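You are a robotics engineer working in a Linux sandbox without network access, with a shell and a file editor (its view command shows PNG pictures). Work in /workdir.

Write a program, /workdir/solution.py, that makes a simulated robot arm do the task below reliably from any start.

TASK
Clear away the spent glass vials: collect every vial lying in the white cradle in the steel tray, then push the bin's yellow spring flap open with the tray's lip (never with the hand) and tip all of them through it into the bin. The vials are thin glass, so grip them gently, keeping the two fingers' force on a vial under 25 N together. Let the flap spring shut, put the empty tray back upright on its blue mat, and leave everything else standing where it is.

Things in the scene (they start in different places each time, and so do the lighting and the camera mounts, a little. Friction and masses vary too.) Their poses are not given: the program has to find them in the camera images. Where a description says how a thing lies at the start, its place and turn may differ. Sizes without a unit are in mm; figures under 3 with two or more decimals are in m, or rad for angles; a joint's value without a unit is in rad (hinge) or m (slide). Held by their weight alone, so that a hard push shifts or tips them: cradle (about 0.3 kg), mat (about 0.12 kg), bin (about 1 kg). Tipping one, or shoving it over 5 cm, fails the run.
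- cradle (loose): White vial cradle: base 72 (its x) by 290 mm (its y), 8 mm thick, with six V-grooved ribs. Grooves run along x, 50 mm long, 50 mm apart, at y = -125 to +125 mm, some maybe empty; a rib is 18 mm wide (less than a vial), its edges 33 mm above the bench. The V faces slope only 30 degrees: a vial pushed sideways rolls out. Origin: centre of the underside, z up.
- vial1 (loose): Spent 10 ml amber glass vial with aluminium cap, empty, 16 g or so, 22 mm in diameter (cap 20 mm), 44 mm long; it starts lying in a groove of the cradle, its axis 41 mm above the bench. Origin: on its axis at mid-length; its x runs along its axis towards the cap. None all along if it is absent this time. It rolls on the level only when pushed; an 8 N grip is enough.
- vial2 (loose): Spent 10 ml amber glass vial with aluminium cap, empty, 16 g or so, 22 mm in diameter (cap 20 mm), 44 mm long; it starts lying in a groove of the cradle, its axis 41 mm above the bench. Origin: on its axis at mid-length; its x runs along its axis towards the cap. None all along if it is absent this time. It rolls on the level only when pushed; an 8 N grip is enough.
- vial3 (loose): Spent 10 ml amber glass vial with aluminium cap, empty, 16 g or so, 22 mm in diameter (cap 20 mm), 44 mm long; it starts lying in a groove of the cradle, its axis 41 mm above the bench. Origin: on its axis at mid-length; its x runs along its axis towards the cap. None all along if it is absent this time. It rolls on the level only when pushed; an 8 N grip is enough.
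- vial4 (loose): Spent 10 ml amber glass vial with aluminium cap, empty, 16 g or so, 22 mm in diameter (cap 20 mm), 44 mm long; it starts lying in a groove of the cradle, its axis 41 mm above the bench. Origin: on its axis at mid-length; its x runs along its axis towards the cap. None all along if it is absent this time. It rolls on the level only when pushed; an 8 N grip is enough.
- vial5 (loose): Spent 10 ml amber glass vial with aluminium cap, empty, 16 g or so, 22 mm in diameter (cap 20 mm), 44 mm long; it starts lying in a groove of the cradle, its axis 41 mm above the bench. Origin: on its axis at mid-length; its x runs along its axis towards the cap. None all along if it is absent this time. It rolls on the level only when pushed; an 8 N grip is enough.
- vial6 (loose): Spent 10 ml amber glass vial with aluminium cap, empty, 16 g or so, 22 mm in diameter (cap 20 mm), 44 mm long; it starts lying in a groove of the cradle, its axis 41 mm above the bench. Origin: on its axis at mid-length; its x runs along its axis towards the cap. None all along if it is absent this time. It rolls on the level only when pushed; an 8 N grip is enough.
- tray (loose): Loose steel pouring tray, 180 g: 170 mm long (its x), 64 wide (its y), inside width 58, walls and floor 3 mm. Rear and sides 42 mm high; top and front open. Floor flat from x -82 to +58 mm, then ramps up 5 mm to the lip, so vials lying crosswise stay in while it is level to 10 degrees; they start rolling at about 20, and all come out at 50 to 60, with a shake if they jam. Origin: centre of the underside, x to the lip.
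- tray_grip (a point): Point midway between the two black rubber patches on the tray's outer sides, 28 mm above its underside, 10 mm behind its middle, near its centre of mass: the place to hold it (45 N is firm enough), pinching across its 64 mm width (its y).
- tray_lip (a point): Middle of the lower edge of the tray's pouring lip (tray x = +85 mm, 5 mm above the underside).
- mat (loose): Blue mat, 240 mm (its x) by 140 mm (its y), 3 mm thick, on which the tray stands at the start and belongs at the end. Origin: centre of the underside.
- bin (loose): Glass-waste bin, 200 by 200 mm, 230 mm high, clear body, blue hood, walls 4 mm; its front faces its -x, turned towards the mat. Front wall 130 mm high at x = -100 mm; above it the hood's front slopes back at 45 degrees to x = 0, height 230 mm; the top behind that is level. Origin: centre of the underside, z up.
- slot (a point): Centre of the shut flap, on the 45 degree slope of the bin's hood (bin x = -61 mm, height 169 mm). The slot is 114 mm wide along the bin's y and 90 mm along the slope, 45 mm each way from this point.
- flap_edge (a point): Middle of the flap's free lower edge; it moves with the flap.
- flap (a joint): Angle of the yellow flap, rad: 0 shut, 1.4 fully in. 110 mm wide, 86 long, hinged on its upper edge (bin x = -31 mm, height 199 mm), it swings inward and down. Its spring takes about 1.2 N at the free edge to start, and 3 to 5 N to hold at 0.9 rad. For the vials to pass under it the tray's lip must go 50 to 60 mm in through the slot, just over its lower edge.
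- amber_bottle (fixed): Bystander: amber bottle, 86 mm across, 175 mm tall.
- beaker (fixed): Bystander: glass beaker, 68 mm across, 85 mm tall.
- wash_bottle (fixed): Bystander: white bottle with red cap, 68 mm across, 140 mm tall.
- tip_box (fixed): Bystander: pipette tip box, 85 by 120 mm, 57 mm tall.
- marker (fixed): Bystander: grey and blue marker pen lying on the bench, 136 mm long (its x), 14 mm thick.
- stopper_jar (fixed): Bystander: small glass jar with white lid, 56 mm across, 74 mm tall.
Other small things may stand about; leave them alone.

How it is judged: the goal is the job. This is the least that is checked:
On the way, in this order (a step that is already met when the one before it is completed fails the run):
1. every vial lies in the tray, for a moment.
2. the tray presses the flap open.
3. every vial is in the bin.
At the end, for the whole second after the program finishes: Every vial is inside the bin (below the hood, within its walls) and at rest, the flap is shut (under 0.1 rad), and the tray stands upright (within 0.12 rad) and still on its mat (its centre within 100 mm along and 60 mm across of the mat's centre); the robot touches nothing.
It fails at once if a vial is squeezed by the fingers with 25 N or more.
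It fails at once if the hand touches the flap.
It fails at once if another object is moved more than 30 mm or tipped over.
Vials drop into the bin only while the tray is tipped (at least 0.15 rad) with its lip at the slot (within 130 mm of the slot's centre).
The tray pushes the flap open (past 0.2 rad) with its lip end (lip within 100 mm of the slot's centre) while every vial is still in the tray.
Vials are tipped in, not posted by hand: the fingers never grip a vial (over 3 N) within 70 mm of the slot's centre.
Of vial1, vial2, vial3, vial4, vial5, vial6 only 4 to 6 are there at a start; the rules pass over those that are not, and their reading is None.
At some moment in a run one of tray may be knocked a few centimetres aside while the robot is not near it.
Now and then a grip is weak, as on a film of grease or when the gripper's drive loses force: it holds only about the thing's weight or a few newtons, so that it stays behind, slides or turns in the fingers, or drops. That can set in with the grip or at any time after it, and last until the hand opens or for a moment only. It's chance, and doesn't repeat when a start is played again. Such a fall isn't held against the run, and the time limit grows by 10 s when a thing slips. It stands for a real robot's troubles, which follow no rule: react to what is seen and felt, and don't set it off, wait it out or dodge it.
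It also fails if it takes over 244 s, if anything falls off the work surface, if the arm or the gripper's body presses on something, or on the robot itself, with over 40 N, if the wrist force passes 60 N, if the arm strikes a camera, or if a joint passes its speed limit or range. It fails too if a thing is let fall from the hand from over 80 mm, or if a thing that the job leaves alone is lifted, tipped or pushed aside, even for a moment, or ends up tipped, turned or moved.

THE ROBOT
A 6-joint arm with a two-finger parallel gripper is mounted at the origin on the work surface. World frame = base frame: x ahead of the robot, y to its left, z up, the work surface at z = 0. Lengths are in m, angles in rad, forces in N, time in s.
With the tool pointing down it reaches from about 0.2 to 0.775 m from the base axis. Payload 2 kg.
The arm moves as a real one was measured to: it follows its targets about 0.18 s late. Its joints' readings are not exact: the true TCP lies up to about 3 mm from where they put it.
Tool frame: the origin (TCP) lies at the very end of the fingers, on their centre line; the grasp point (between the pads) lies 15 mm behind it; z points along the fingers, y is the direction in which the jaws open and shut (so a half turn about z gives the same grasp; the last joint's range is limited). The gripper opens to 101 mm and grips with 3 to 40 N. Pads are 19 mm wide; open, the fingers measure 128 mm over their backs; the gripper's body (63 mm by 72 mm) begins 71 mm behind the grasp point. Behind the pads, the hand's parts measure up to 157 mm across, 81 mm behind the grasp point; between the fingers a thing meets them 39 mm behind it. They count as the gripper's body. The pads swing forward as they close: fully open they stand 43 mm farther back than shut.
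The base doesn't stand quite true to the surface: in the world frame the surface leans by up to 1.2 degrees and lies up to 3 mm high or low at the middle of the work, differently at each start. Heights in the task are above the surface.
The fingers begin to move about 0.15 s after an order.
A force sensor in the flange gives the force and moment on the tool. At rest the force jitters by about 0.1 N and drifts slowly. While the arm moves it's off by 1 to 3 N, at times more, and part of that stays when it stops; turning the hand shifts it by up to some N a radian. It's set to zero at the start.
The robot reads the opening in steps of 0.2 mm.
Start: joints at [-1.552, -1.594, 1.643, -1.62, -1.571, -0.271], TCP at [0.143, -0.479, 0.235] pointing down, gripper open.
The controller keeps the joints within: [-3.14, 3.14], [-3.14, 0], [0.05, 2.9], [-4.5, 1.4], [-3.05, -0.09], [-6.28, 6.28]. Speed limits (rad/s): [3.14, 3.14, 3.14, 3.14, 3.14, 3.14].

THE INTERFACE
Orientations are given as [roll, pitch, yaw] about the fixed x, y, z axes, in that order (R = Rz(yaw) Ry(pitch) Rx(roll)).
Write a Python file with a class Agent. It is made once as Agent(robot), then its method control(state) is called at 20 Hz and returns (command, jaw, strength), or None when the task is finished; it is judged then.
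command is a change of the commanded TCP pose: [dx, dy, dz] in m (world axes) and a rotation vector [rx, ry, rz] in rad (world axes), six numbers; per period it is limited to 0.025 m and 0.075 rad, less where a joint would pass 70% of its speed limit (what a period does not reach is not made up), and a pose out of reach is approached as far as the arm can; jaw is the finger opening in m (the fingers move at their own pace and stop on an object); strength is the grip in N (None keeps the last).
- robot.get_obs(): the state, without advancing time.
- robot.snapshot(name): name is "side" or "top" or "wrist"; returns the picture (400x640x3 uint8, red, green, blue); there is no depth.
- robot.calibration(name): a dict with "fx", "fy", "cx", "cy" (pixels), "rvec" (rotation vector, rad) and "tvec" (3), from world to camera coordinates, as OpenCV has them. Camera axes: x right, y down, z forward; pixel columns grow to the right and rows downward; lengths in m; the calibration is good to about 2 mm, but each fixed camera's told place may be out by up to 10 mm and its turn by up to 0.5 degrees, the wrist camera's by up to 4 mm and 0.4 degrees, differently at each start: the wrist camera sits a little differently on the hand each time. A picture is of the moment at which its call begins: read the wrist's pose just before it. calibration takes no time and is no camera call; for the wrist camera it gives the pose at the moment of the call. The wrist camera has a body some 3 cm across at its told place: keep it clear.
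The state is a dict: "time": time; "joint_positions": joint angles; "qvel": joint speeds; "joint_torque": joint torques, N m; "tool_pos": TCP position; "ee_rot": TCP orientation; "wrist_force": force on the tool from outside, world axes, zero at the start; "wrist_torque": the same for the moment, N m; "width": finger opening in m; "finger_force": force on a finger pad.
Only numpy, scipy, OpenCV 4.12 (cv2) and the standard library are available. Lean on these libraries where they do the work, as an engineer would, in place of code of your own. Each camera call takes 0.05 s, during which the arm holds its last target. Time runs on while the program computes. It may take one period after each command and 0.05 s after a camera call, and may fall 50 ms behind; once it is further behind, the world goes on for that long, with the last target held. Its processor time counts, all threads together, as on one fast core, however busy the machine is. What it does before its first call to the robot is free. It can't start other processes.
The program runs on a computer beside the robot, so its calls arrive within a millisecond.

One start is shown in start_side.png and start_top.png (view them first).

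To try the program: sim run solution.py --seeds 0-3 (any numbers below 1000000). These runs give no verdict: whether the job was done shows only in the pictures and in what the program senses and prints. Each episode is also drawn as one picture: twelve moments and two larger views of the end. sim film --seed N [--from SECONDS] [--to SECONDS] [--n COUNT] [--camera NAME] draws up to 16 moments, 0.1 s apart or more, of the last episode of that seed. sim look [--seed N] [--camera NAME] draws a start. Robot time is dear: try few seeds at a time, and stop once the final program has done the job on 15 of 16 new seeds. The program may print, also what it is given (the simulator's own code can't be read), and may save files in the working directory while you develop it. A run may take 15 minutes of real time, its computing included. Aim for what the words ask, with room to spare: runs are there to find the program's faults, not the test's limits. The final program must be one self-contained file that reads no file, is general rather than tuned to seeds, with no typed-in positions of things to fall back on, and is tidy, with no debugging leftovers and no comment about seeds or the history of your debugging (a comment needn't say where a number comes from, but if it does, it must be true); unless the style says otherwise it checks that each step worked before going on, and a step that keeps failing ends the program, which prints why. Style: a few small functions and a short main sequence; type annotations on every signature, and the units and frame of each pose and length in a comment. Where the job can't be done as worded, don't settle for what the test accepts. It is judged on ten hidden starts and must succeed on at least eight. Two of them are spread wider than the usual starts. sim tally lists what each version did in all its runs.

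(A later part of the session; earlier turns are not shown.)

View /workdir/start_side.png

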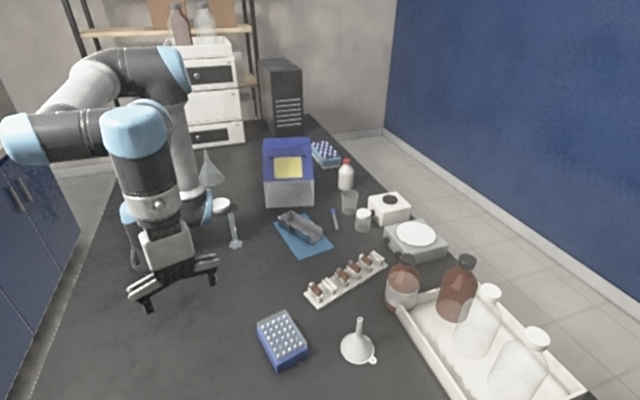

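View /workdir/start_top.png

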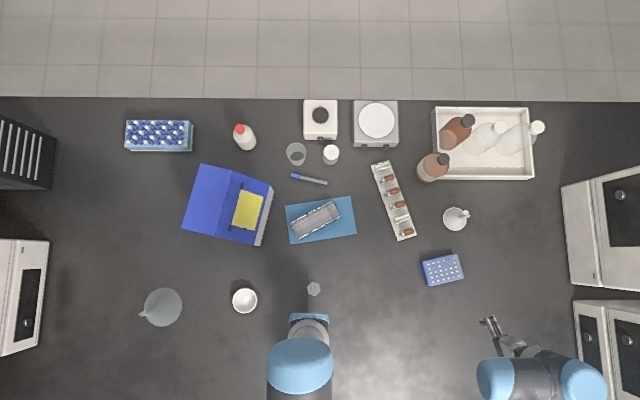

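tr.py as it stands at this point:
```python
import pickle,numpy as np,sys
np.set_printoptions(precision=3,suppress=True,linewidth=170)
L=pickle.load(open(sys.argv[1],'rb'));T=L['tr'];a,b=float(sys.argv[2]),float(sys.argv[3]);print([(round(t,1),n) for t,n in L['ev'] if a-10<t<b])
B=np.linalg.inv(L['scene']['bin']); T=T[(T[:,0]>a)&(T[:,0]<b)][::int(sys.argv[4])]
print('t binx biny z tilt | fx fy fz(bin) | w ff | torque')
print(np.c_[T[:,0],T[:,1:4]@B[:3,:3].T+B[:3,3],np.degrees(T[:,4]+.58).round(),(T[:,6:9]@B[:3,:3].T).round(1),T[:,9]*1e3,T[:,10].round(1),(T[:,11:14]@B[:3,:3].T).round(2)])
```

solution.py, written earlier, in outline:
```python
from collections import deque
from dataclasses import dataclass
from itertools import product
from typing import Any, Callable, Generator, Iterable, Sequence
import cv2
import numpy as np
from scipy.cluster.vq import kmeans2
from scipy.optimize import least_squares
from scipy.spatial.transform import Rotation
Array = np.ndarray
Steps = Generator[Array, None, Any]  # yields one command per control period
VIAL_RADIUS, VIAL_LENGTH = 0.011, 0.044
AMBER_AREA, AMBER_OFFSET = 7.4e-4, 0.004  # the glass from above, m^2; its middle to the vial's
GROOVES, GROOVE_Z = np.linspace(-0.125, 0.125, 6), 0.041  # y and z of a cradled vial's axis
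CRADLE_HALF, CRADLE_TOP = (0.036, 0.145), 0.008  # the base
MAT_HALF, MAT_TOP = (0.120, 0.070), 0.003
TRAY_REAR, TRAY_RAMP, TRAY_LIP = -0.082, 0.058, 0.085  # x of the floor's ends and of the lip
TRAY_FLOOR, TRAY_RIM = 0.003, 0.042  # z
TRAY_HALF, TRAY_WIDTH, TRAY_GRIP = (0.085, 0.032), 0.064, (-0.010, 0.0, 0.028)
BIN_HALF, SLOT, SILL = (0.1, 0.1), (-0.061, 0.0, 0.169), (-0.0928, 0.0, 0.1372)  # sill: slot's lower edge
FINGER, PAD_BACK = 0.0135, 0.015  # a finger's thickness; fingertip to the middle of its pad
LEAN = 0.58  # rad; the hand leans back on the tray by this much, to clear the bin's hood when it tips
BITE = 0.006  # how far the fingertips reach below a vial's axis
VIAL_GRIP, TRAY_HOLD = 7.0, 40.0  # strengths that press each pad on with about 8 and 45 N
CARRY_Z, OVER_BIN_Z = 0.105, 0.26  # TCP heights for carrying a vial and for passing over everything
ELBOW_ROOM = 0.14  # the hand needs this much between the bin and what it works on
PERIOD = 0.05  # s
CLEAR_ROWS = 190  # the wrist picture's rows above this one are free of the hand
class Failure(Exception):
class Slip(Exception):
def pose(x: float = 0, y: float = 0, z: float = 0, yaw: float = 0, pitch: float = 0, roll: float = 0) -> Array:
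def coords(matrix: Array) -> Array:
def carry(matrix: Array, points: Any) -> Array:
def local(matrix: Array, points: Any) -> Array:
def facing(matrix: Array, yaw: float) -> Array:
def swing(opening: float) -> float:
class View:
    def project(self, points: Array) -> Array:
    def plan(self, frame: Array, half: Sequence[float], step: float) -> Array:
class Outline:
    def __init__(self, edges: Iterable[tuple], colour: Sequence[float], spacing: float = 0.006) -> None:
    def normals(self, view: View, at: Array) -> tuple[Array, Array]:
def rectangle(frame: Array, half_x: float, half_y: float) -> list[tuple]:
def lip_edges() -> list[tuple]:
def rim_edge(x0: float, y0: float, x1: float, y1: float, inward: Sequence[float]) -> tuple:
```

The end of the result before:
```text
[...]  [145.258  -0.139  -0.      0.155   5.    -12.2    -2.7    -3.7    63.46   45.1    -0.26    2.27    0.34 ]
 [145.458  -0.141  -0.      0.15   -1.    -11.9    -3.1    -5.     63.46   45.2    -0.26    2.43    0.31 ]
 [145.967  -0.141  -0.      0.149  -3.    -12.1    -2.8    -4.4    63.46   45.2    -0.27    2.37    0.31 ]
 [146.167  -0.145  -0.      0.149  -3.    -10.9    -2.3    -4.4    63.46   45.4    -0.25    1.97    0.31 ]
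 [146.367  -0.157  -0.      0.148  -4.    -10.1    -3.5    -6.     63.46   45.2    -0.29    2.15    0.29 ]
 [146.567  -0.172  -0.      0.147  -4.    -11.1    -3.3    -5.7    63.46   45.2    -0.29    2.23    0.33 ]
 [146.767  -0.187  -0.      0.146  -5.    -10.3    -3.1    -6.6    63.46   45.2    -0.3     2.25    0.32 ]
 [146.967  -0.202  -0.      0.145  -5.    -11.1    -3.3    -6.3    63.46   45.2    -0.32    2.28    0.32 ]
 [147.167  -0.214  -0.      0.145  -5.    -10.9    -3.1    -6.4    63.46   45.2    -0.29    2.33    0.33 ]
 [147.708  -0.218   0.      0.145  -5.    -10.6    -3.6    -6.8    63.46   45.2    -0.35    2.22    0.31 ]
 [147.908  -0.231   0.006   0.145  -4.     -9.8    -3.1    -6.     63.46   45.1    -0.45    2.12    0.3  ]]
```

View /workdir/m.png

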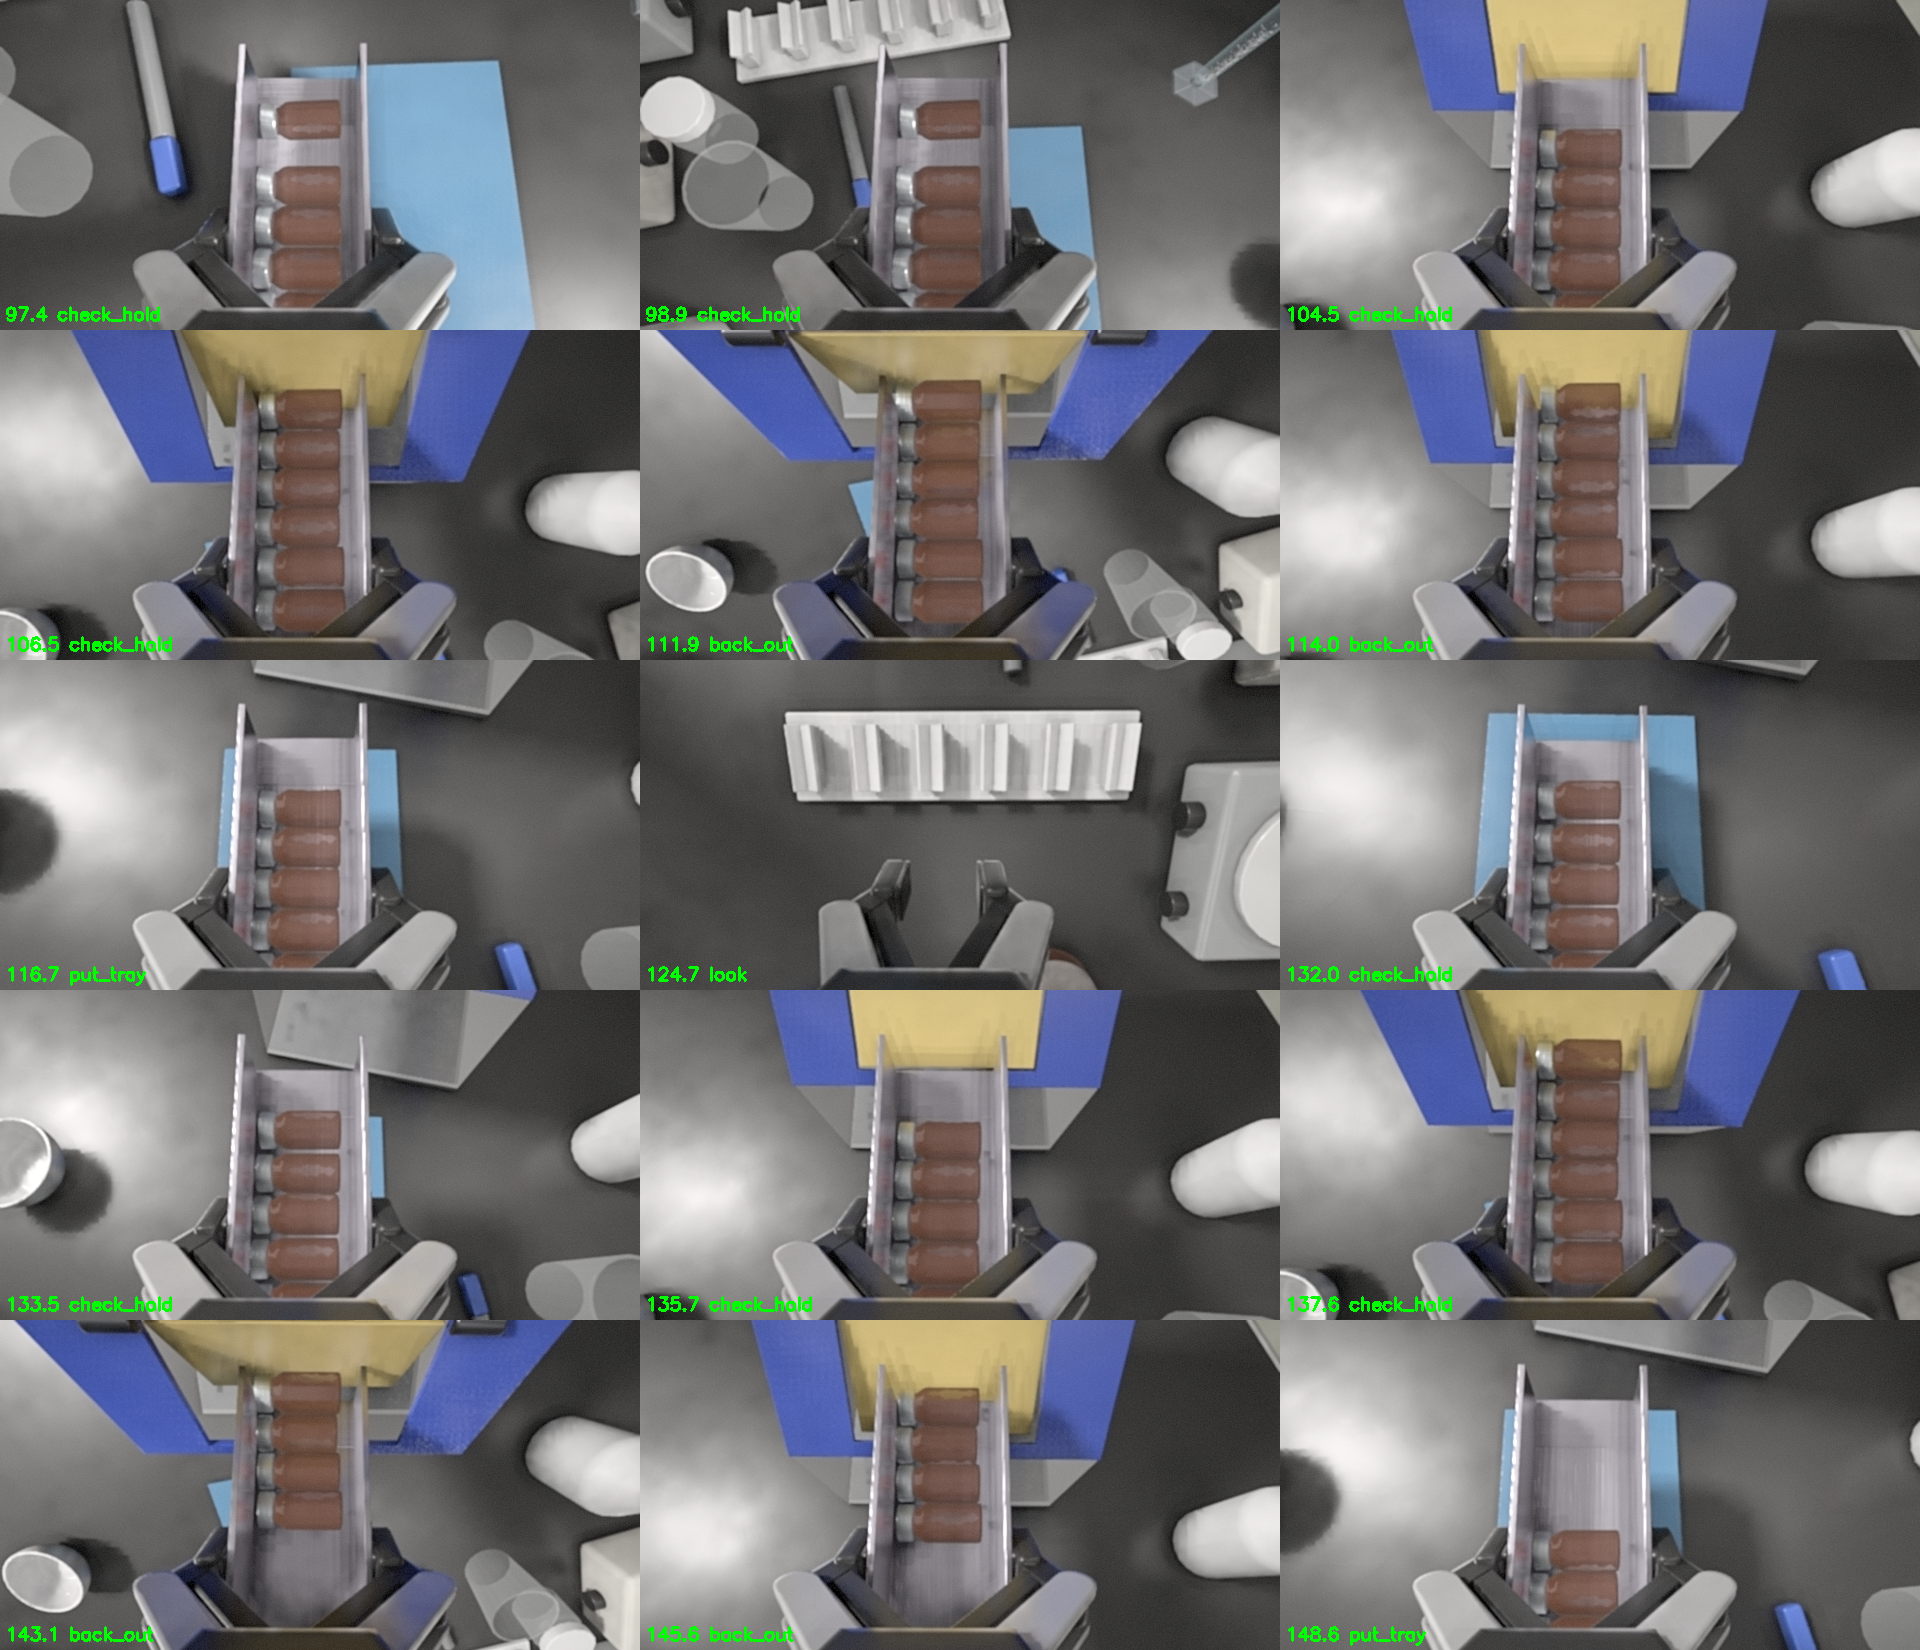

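```bash
cd /workdir; sim film --seed 5 --from 107.5 --to 112 --n 12 --camera wrist; sim film --seed 5 --from 104 --to 111 --n 4 --camera side; sim film --seed 5 --from 104 --to 111 --n 4 --camera top
```

```text
picture: /workdir/pics/part_0_5.png
picture: /workdir/pics/part_1_5.png
picture: /workdir/pics/part_2_5.png
```

View /workdir/pics/part_0_5.png

View /workdir/pics/part_1_5.png

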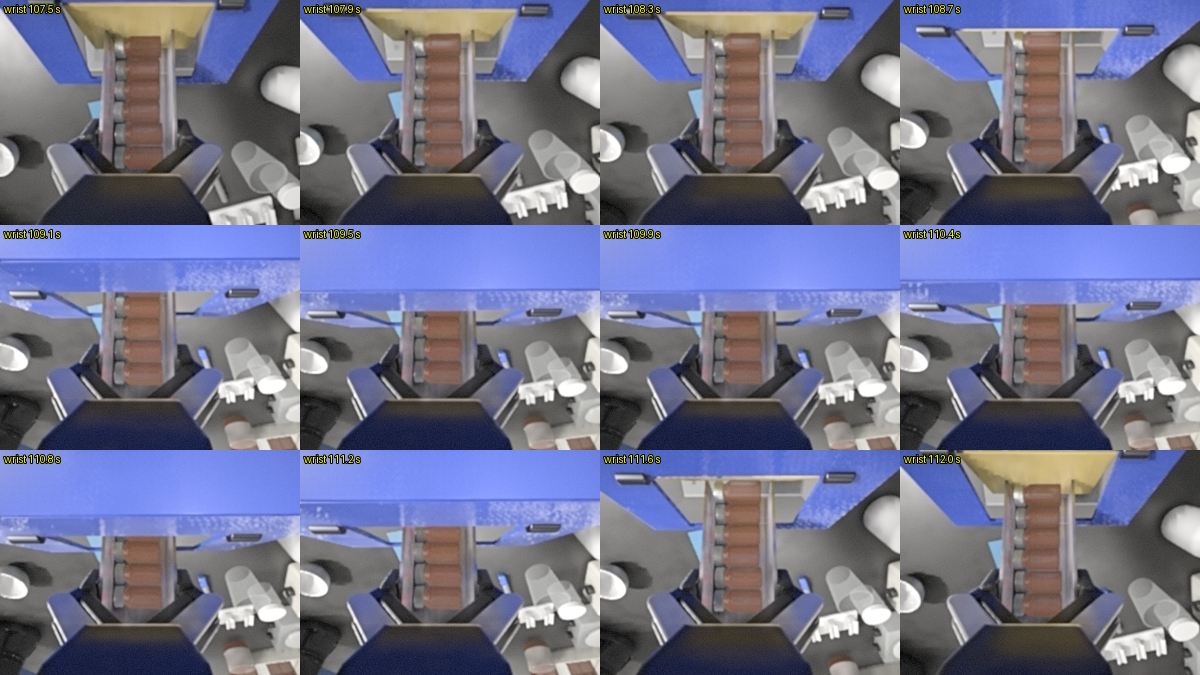

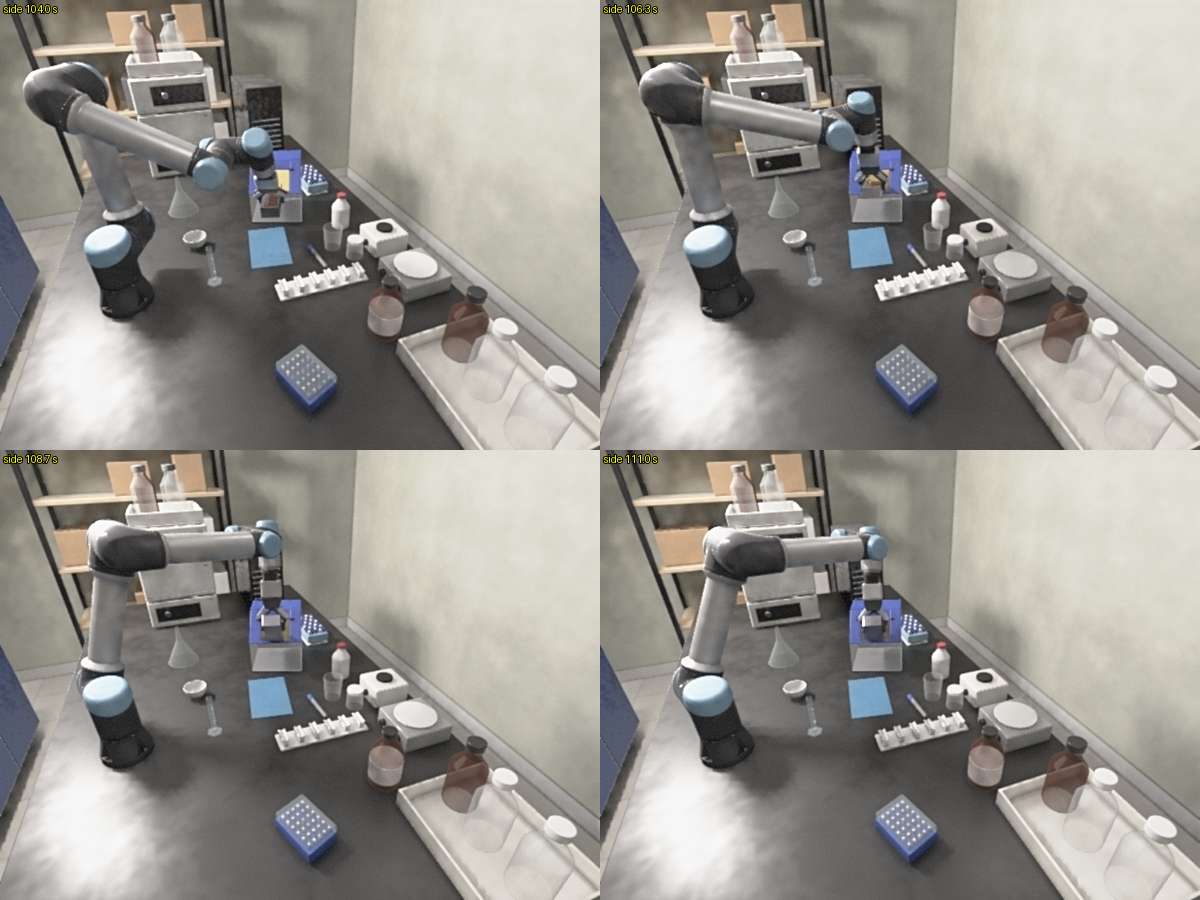

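```bash
cd /workdir; cat > t5.py <<'E'
from solution import *
import pickle,sys,glob
np.set_printoptions(precision=4,suppress=True,linewidth=170)
SL=pose(-.05,0,.18,pitch=-np.pi/4)
r=rectangle(SL,.0707,.1)
HOOD=Outline([r[0],r[1],r[2]],(-1,0,1))
def flap(off,dx,hx,hy): return Outline(rectangle(pose(-0.0614, 0, 0.1686, pitch=-np.pi / 4) @ pose(dx,0,off),hx,hy),(.5,.2,-.7))
for f in sorted(glob.glob('d/run_*.pk')):
    L=pickle.load(open(f,'rb')); S=L['scene']; V=[View(*v[1:5]) for v in L['views'][1:8]]; idx=[0,0,0,2,2,1,1]
    things=[pose(*coords(S[k])[:2],0,heading(S[k])) for k in ('cradle','mat','bin')]; m0=V[0].mount
    def model(v):
        b=pose(.5,0,v[6],0,v[7],v[8])@pose(-.5)
        return pose(*m0[:3,3])@pose(*v[:6])@pose(*-m0[:3,3])@m0,[b@t@pose(x,y,0,a) for t,(x,y,a) in zip(things,v[9:18].reshape(3,3))]
    print(f)
    for name,O in (('flap',FLAP),('hood',HOOD)):
      for sp in ([.001]*6+[.001,.004,.004],):
        def sg(v):
            m,P=model(v); return [(View(w.image,w.matrix,w.hand,m),(CRADLE,MAT,O)[i],P[i]) for w,i in zip(V,idx)]
        v,q=fit(sg,sp+[.02,.02,.1]*3,(14,8,4,2)); m,P=model(v)
        res=[]
        for vw,ol,at in sg(v):
            e,n,c=match(vw,ol,at,2); r_=np.sum((vw.project(carry(at,ol.points))-e)*n,1)[c]; res.append('%.2f/%.2f'%(r_.mean(),r_.std()))
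        print(' ',name,round(q,2),v[:9],carry(P[2],SILL),*res)
    W=[View(w.image,w.matrix,w.hand,m) for w in V[3:5]]
    M=[match(w,FLAP,P[2],4) for w in W]
    def rs(u):
        o=flap(u[0],u[1],.043,.055); pts=o.points.copy()
        F=pose(-0.0614, 0, 0.1686, pitch=-np.pi / 4)
        l=local(F,FLAP.points); l=l*[1+u[2]/.043,1+u[3]/.055,0]+[u[1],0,u[0]]
        return np.concatenate([np.sum((w.project(carry(P[2]@F,l))-e)*n,1)[c] for w,(e,n,c) in zip(W,M)])
    o=least_squares(rs,np.zeros(4),x_scale=1e-3); print('   flap off,dx,+hx,+hy',o.x,o.fun.std())
    out=[]
    for v_ in L['views']:
        if v_[5] in('check_hold','back_out'):
            w=View(v_[1],v_[2],v_[3],m); B=np.linalg.inv(P[2])@w.hand
            if B[0,3]<-.2 or abs(B[1,3])>.01: continue
            u,q=fit(lambda u:[(w,HOOD,P[2]@pose(u[0],u[1]))],(.02,.02),(25,12,6,3)); out.append('%.0fs %.0fdeg %.1f'%(v_[0],np.degrees(coords(B)[4]+.58),u[0]*1e3))
    print('   ',' | '.join(out))
E
OMP_NUM_THREADS=1 python3 t5.py
```

```text
d/run_052f3357.pk
  flap 0.97 [-0.0027  0.0019 -0.0004 -0.0001 -0.0003 -0.0001 -0.0015 -0.0151  0.025 ] [0.5518 0.2753 0.1435] 0.15/0.41 0.26/0.55 0.46/0.62 0.59/0.48 0.69/0.45 -0.08/0.30 -0.62/0.22
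  hood 0.95 [-0.0008  0.0019  0.002  -0.0004  0.0051 -0.0002  0.0009 -0.0082  0.0205] [0.5509 0.2731 0.1442] 0.21/0.40 0.29/0.53 0.49/0.61 0.25/0.49 -0.07/0.73 0.06/0.28 -0.50/0.22
   flap off,dx,+hx,+hy [0.0007 0.0015 0.0006 0.0008] 0.5649928940351703
    105s -2deg 0.8 | 105s -0deg 0.5 | 106s 18deg 0.2 | 108s 36deg 3.3 | 112s 40deg 8.6 | 113s 19deg 10.4 | 114s 1deg 10.5 | 136s -2deg 10.6 | 137s -0deg 10.4 | 138s 18deg 10.5 | 139s 36deg 10.1 | 143s 38deg 11.8 | 144s 17deg 13.6 | 146s -1deg 13.4 | 174s -2deg 13.6 | 174s -0deg 13.4 | 175s 18deg 13.6 | 177s 36deg 13.6 | 181s 40deg 13.6 | 182s 19deg 13.6 | 183s 1deg 13.4
d/run_053a88f7.pk
  flap 0.97 [ 0.0016  0.0014 -0.0043  0.0001 -0.001   0.0001  0.003   0.0021  0.0075] [0.4655 0.3698 0.1431] 0.15/0.49 0.16/0.51 0.24/0.64 0.34/0.38 0.50/0.37 -0.23/0.23 -0.29/0.40
  hood 0.95 [ 0.0025  0.0012 -0.0024 -0.0003  0.0016  0.0005  0.0042 -0.0032  0.0054] [0.4655 0.3679 0.1433] 0.18/0.45 0.21/0.50 0.28/0.65 0.05/0.37 0.06/0.46 -0.04/0.17 -0.22/0.33
   flap off,dx,+hx,+hy [0.0003 0.001  0.0006 0.0008] 0.5513024421934505
    98s -1deg 0.4 | 99s -0deg 0.3 | 100s 18deg 0.3 | 101s 36deg 4.2 | 105s 41deg 11.4 | 107s 19deg 11.5 | 108s 1deg 11.0
d/run_05813174.pk
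  flap 0.96 [-0.0032  0.0009 -0.0034 -0.     -0.0017  0.      0.0023 -0.0067  0.021 ] [0.505  0.376  0.1475] 0.31/0.26 0.26/0.46 0.45/0.61 0.46/0.43 0.69/0.47 -0.31/0.18 -0.52/0.24
  hood 0.95 [-0.0013  0.0007 -0.0008 -0.0003  0.0039  0.0004  0.0044 -0.003   0.0188] [0.505  0.3742 0.1487] 0.34/0.28 0.27/0.47 0.44/0.62 0.15/0.38 0.12/0.74 -0.18/0.17 -0.40/0.20
   flap off,dx,+hx,+hy [0.0001 0.0007 0.0009 0.0009] 0.6235690421109591
    
d/run_0586cb7a.pk
  flap 0.97 [ 0.002  -0.0001 -0.0037 -0.0002 -0.0009  0.0002  0.0033 -0.0029 -0.0009] [0.4957 0.2948 0.1402] 0.27/0.29 0.36/0.49 0.40/0.65 0.54/0.46 0.82/0.47 -0.24/0.22 -0.56/0.22
  hood 0.95 [ 0.0042 -0.0001 -0.001  -0.0005  0.0055  0.0002  0.0057  0.001  -0.0061] [0.4956 0.2928 0.1411] 0.32/0.31 0.36/0.51 0.37/0.65 0.16/0.55 0.02/0.69 -0.01/0.18 -0.37/0.15
   flap off,dx,+hx,+hy [0.0005 0.001  0.0009 0.0011] 0.6596505768148813
    96s -2deg 0.7 | 97s -0deg 0.2 | 98s 18deg 0.3 | 99s 20deg 0.2 | 100s 1deg 0.5 | 122s -2deg 0.6 | 123s -0deg 0.2 | 124s 18deg 0.2 | 125s 36deg 6.6 | 129s 40deg 11.6 | 130s 19deg 12.6 | 131s 1deg 12.2
d/run_05aa3a9e.pk
  flap 0.98 [ 0.0021  0.0003 -0.0031  0.0002 -0.0005 -0.0004  0.0038  0.018   0.0157] [0.4425 0.3381 0.1474] 0.21/0.50 0.19/0.47 0.25/0.66 0.30/0.42 0.49/0.43 -0.22/0.24 -0.33/0.39
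  hood 0.97 [ 0.0037  0.0002 -0.0007 -0.0001  0.004  -0.0002  0.0058  0.0136  0.0132] [0.4425 0.3364 0.1482] 0.25/0.48 0.21/0.46 0.26/0.66 0.07/0.53 -0.01/0.63 -0.00/0.23 -0.26/0.32
   flap off,dx,+hx,+hy [0.0004 0.0008 0.0007 0.0007] 0.6037637515292571
```

```bash
cd /workdir; cat > t6.py <<'E'
import solution as S
from solution import *
import pickle,sys,time
np.set_printoptions(precision=3,suppress=True,linewidth=170)
bp=S.best_pose; sc=[]
def b(*a):
    r=bp(*a); sc.append(round(float(r[1]),2)); return r
S.best_pose=b
I=[]
for f,ts in (('d/run_0586cb7a.pk',(71.5,72.9,98.3,99.9)),('d/run_05813174.pk',(95.2,96)),('d/run_052f3357.pk',(139,)),('d/run_053a88f7.pk',(105,))):
  L=pickle.load(open(f,'rb')); out=[]
  hold=np.linalg.inv(pose(*TRAY_GRIP, pitch=-LEAN) @ pose(z=-PAD_BACK - swing(TRAY_WIDTH)))
  V=[v for v in L['views'] if v[5] in('check_hold','back_out','put_tray')]
  for v in V:
    sc.clear(); r=track_tray(View(*v[1:5]),hold); out.append('%.0f:%.2f/%.2f'%(v[0],sc[0],max(sc)))
  print(*out)
  for t in ts:
    v=min(V,key=lambda v:abs(v[0]-t)); vw=View(*v[1:5]); im=cv2.resize(vw.image[20:260,200:420],None,fx=2.2,fy=2.2)
    for p in vw.project(carry(vw.hand@hold,TRAY_FRONT.points)): cv2.circle(im,tuple(np.int32(((p-(200,20))*2.2+.6)*16)),12,(0,255,0),-1,cv2.LINE_AA,4)
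    I.append(im[...,::-1])
cv2.imwrite('m.png',np.vstack([np.hstack(I[:4]),np.hstack(I[4:8])]))
E
OMP_NUM_THREADS=1 python3 t6.py; python3 tr.py d/run_0586cb7a.pk 68.5 80 3
```

View /workdir/m.png

```text
71:0.50/0.50 72:0.54/0.54 73:0.41/0.51 73:0.41/0.53 74:0.42/0.56 89:0.50/0.50 90:0.48/0.48 91:0.55/0.55 95:0.50/0.50 96:0.45/0.45 97:0.45/0.45 98:0.34/0.40 99:0.35/0.40 100:0.37/0.38 101:0.48/0.48 103:0.45/0.45 118:0.55/0.55 118:0.51/0.51 119:0.54/0.54 120:0.55/0.55 122:0.48/0.48 123:0.48/0.48 124:0.37/0.43 125:0.40/0.42 129:0.51/0.51 130:0.46/0.46 131:0.46/0.46 132:0.55/0.55 134:0.51/0.51
89:0.51/0.51 90:0.49/0.49 91:0.45/0.45 95:0.35/0.39 96:0.35/0.40 98:0.44/0.44
97:0.56/0.56 98:0.61/0.61 99:0.56/0.56 103:0.49/0.49 105:0.47/0.47 105:0.44/0.44 106:0.38/0.42 108:0.36/0.39 112:0.36/0.36 113:0.43/0.43 114:0.39/0.41 116:0.52/0.52 117:0.58/0.58 132:0.54/0.54 133:0.53/0.53 134:0.48/0.48 134:0.53/0.53 136:0.48/0.48 137:0.48/0.48 138:0.37/0.39 139:0.26/0.33 143:0.32/0.34 144:0.41/0.41 146:0.41/0.41 147:0.53/0.53 149:0.55/0.55 170:0.54/0.54 170:0.53/0.53 171:0.50/0.50 172:0.52/0.52 174:0.48/0.48 174:0.47/0.47 175:0.40/0.40 177:0.32/0.32 181:0.42/0.47 182:0.47/0.47 183:0.46/0.46 184:0.47/0.47 186:0.53/0.53
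93:0.53/0.53 94:0.53/0.53 95:0.50/0.50 97:0.43/0.43 98:0.49/0.49 99:0.47/0.47 100:0.35/0.35 101:0.37/0.39 105:0.38/0.38 107:0.34/0.34 108:0.39/0.39 109:0.42/0.42 112:0.51/0.51
[(61.2, 'look_at_tray'), (64.3, 'look_at_tray'), (66.3, 'take_tray'), (71.4, 'pour'), (72.9, 'back_out'), (73.2, 'put_tray'), (78.2, 'look_at_tray')]
t binx biny z tilt | fx fy fz(bin) | w ff | torque
[[68.525 -0.295 -0.023  0.048 -0.    -0.1    0.3    2.3   83.98   0.     0.51  -0.86  -0.02 ]
 [68.675 -0.295 -0.023  0.044 -0.    -0.2   -0.1    2.6   83.98   0.     0.47  -0.82  -0.   ]
 [68.825 -0.295 -0.024  0.042 -0.    -0.4   -0.2    2.7   83.98   0.     0.44  -0.8    0.01 ]
 [68.975 -0.295 -0.024  0.039 -0.    -1.1   -0.2    3.4   83.98   0.     0.47  -0.78   0.01 ]
 [69.125 -0.295 -0.023  0.034 -0.    -0.5    0.2    3.1   83.98   0.     0.5   -0.8   -0.01 ]
 [69.275 -0.295 -0.023  0.03  -0.    -0.3    0.6    3.2   83.98   0.     0.51  -0.78  -0.   ]
 [69.425 -0.295 -0.023  0.025 -0.    -1.     0.6    2.9   83.98   0.     0.49  -0.79   0.   ]
 [69.575 -0.295 -0.023  0.021 -0.    -0.3    0.4    2.6   83.98   0.     0.49  -0.81  -0.02 ]
 [69.725 -0.295 -0.023  0.016 -0.    -1.2    0.2    3.4   83.98   0.     0.49  -0.78  -0.01 ]
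 [69.875 -0.295 -0.023  0.012 -0.    -1.     0.1    3.8   83.98   0.     0.49  -0.76   0.01 ]
 [70.025 -0.295 -0.023  0.009 -0.    -1.1    0.3    2.9   83.98   0.     0.49  -0.79   0.   ]
 [70.175 -0.295 -0.023  0.008 -0.    -1.6    0.3    3.    83.98   0.     0.48  -0.76   0.01 ]
 [70.325 -0.295 -0.023  0.008 -0.    -1.6   -0.1    2.6   79.04   0.     0.46  -0.78   0.02 ]
 [70.475 -0.295 -0.024  0.008 -0.     0.1    0.6    7.5   63.46  44.5    0.45  -0.24  -0.   ]
 [70.625 -0.295 -0.024  0.008 -0.    -1.1    0.     6.5   63.46  44.2    0.37  -0.25   0.04 ]
 [70.775 -0.295 -0.023  0.008 -0.    -1.1    0.8   -0.3   63.27  44.8    0.72  -1.23  -0.02 ]
 [70.925 -0.295 -0.023  0.012 -0.    -1.1    1.4   -0.7   63.27  44.8    0.72  -1.23  -0.01 ]
 [71.075 -0.295 -0.023  0.017 -0.    -0.8    0.8   -0.1   63.27  44.8    0.68  -1.21  -0.   ]
 [71.225 -0.295 -0.023  0.021 -0.    -0.3    0.1    0.4   63.27  44.8    0.66  -1.21  -0.01 ]
 [71.375 -0.295 -0.023  0.022 -0.    -0.3    0.1    0.6   63.27  44.8    0.67  -1.23  -0.   ]
 [71.575 -0.295 -0.023  0.023 -0.    -0.3    0.1    0.3   63.27  44.8    0.7   -1.26  -0.01 ]
 [71.725 -0.295 -0.023  0.027 -0.    -1.5   -0.5   -0.6   63.27  44.8    0.69  -1.25   0.02 ]
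 [71.875 -0.295 -0.023  0.04  -0.    -1.5    0.6   -0.3   63.27  44.8    0.71  -1.19   0.   ]
 [72.025 -0.295 -0.024  0.056 -0.    -1.1    0.6   -0.1   63.27  44.8    0.64  -1.18  -0.   ]
 [72.225 -0.295 -0.023  0.066 -0.    -0.9   -0.4    0.1   63.27  44.8    0.68  -1.24  -0.01 ]
 [72.375 -0.295 -0.023  0.074 -0.    -0.6    0.4   -0.7   63.46  33.6    0.7   -1.28  -0.01 ]
 [72.525 -0.295 -0.023  0.089 -0.    -0.6   -0.2   -0.7   63.27  52.1    0.67  -1.29   0.01 ]
 [72.675 -0.295 -0.024  0.109 -0.    -0.5    0.4    0.3   63.27  52.1    0.68  -1.25  -0.01 ]
 [72.825 -0.295 -0.024  0.129 -0.    -1.1    0.4   -0.1   63.27  52.1    0.65  -1.16   0.01 ]
 [73.342 -0.295 -0.024  0.15  -0.    -1.     0.1   -0.2   63.27  52.1    0.66  -1.2    0.01 ]
 [73.492 -0.294 -0.021  0.15  -0.    -1.3   -0.2   -0.2   63.27  52.2    0.58  -1.19   0.03 ]
 [73.642 -0.289 -0.012  0.149 -1.    -1.8    0.2    1.2   63.27  52.2    0.65  -1.15  -0.02 ]
 [73.792 -0.285 -0.006  0.135 -1.     0.5    0.8    0.9   63.27  52.2    0.67  -1.26  -0.04 ]
 [73.942 -0.285 -0.004  0.112 -1.    -1.     1.     0.3   63.27  52.3    0.64  -1.27  -0.   ]
 [74.092 -0.285 -0.004  0.088 -1.    -1.     0.4    0.6   63.27  52.3    0.64  -1.32   0.01 ]
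 [74.292 -0.285 -0.003  0.067 -1.    -1.2    0.8   -0.3   63.27  52.3    0.67  -1.32  -0.   ]
 [74.442 -0.285 -0.003  0.062 -1.    -1.     1.     1.3   63.27  52.2    0.64  -1.24   0.   ]
 [74.592 -0.285 -0.003  0.056 -1.    -1.5   -0.3    0.6   63.27  52.2    0.61  -1.24   0.   ]
 [74.742 -0.285 -0.003  0.047 -1.    -1.7    1.1    0.4   63.27  52.2    0.66  -1.23   0.   ]
 [74.892 -0.285 -0.003  0.037 -1.    -1.     1.2    0.5   63.27  52.2    0.67  -1.27   0.   ]
 [75.042 -0.285 -0.003  0.03  -1.    -1.     0.2   -0.1   63.27  52.2    0.64  -1.29   0.   ]
 [75.192 -0.285 -0.003  0.027 -1.    -0.4    0.6   -0.1   63.27  52.2    0.63  -1.29  -0.01 ]
 [75.342 -0.285 -0.003  0.026 -1.    -0.2    0.5    0.    63.27  52.2    0.63  -1.29  -0.01 ]
 [75.492 -0.285 -0.003  0.025 -1.    -0.3    0.3   -0.3   63.27  52.2    0.63  -1.32  -0.02 ]
 [75.642 -0.285 -0.003  0.024 -1.    -0.3    1.1    0.    63.27  52.2    0.64  -1.28  -0.02 ]
 [75.792 -0.285 -0.003  0.022 -1.    -0.5    0.4    0.5   63.27  52.2    0.62  -1.28  -0.   ]
 [75.942 -0.285 -0.003  0.02  -1.    -0.5    0.9    0.8   63.27  52.2    0.66  -1.26  -0.01 ]
 [76.092 -0.285 -0.003  0.018 -1.    -0.5    1.     1.2   63.27  52.2    0.66  -1.27  -0.02 ]
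 [76.242 -0.285 -0.003  0.017 -1.    -1.1    0.7    1.2   63.27  52.2    0.66  -1.23   0.   ]
 [76.392 -0.285 -0.003  0.015 -1.    -0.9    0.6    1.2   63.27  52.2    0.65  -1.25  -0.01 ]
 [76.542 -0.285 -0.003  0.013 -1.    -0.7    1.     0.6   63.27  52.2    0.66  -1.26  -0.02 ]
 [76.692 -0.285 -0.003  0.011 -1.    -1.     1.     0.1   63.27  52.2    0.65  -1.26  -0.01 ]
 [76.842 -0.285 -0.004  0.01  -1.    -0.2    4.7   21.    63.27  53.9    1.14   1.57  -0.58 ]
 [76.992 -0.285 -0.004  0.011 -1.    -1.9    0.3    9.4   63.27  52.9    0.27   0.07   0.08 ]
 [77.142 -0.285 -0.004  0.01  -1.    -0.6    1.1    3.4   80.75   0.     0.49  -0.83  -0.02 ]
 [77.292 -0.285 -0.003  0.01  -1.    -0.7    1.3    3.2   83.98   0.     0.49  -0.82  -0.02 ]
 [77.442 -0.285 -0.003  0.011 -1.    -0.2    0.7    3.7   83.98   0.     0.48  -0.87  -0.01 ]
 [77.592 -0.285 -0.003  0.018 -1.    -1.2    1.2    2.4   83.98   0.     0.5   -0.87  -0.01 ]
 [77.742 -0.285 -0.004  0.033 -1.    -1.5    0.6    2.    83.98   0.     0.45  -0.83   0.01 ]
 [77.892 -0.285 -0.004  0.053 -1.    -0.8    0.6    3.7   83.98   0.     0.48  -0.85  -0.01 ]
 [78.042 -0.285 -0.004  0.074 -1.    -1.     0.7    2.6   83.98   0.     0.44  -0.84  -0.01 ]
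 [78.192 -0.285 -0.004  0.091 -1.    -0.4    1.4    2.7   83.98   0.     0.46  -0.81  -0.02 ]
 [78.342 -0.285 -0.004  0.099 -1.    -0.1   -0.4    2.3   83.98   0.     0.39  -0.85   0.02 ]
 [78.492 -0.285 -0.001  0.102  0.    -0.7   -1.     2.    66.31   0.     0.39  -0.84   0.05 ]
 [78.642 -0.286  0.004  0.102  2.    -1.3   -1.3    3.1   47.31   0.     0.49  -0.7    0.03 ]
 [78.792 -0.288  0.011  0.103  5.    -0.5   -1.6    1.9   35.91   0.     0.53  -0.59   0.01 ]
 [78.942 -0.289  0.017  0.103  8.    -0.2   -3.4    2.2   35.91   0.     0.49  -0.46   0.04 ]
 [79.092 -0.29   0.024  0.104 11.     0.1   -2.8    1.4   35.91   0.     0.48  -0.36   0.03 ]
 [79.242 -0.291  0.031  0.105 14.     1.4   -3.6    1.7   35.91   0.     0.45  -0.26   0.04 ]
 [79.392 -0.293  0.038  0.105 16.     2.    -3.1    1.5   35.91   0.     0.37  -0.18   0.04 ]
 [79.542 -0.294  0.045  0.106 19.     2.1   -4.3    1.6   35.91   0.     0.27  -0.15   0.04 ]
 [79.692 -0.295  0.051  0.107 22.     3.2   -4.8    1.9   35.91   0.     0.17  -0.1    0.07 ]
 [79.842 -0.296  0.058  0.107 25.     3.9   -3.1    0.9   35.91   0.     0.09  -0.14   0.06 ]
 [79.992 -0.297  0.063  0.108 27.     5.    -2.9    0.4   35.91   0.     0.05  -0.12   0.06 ]]
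```

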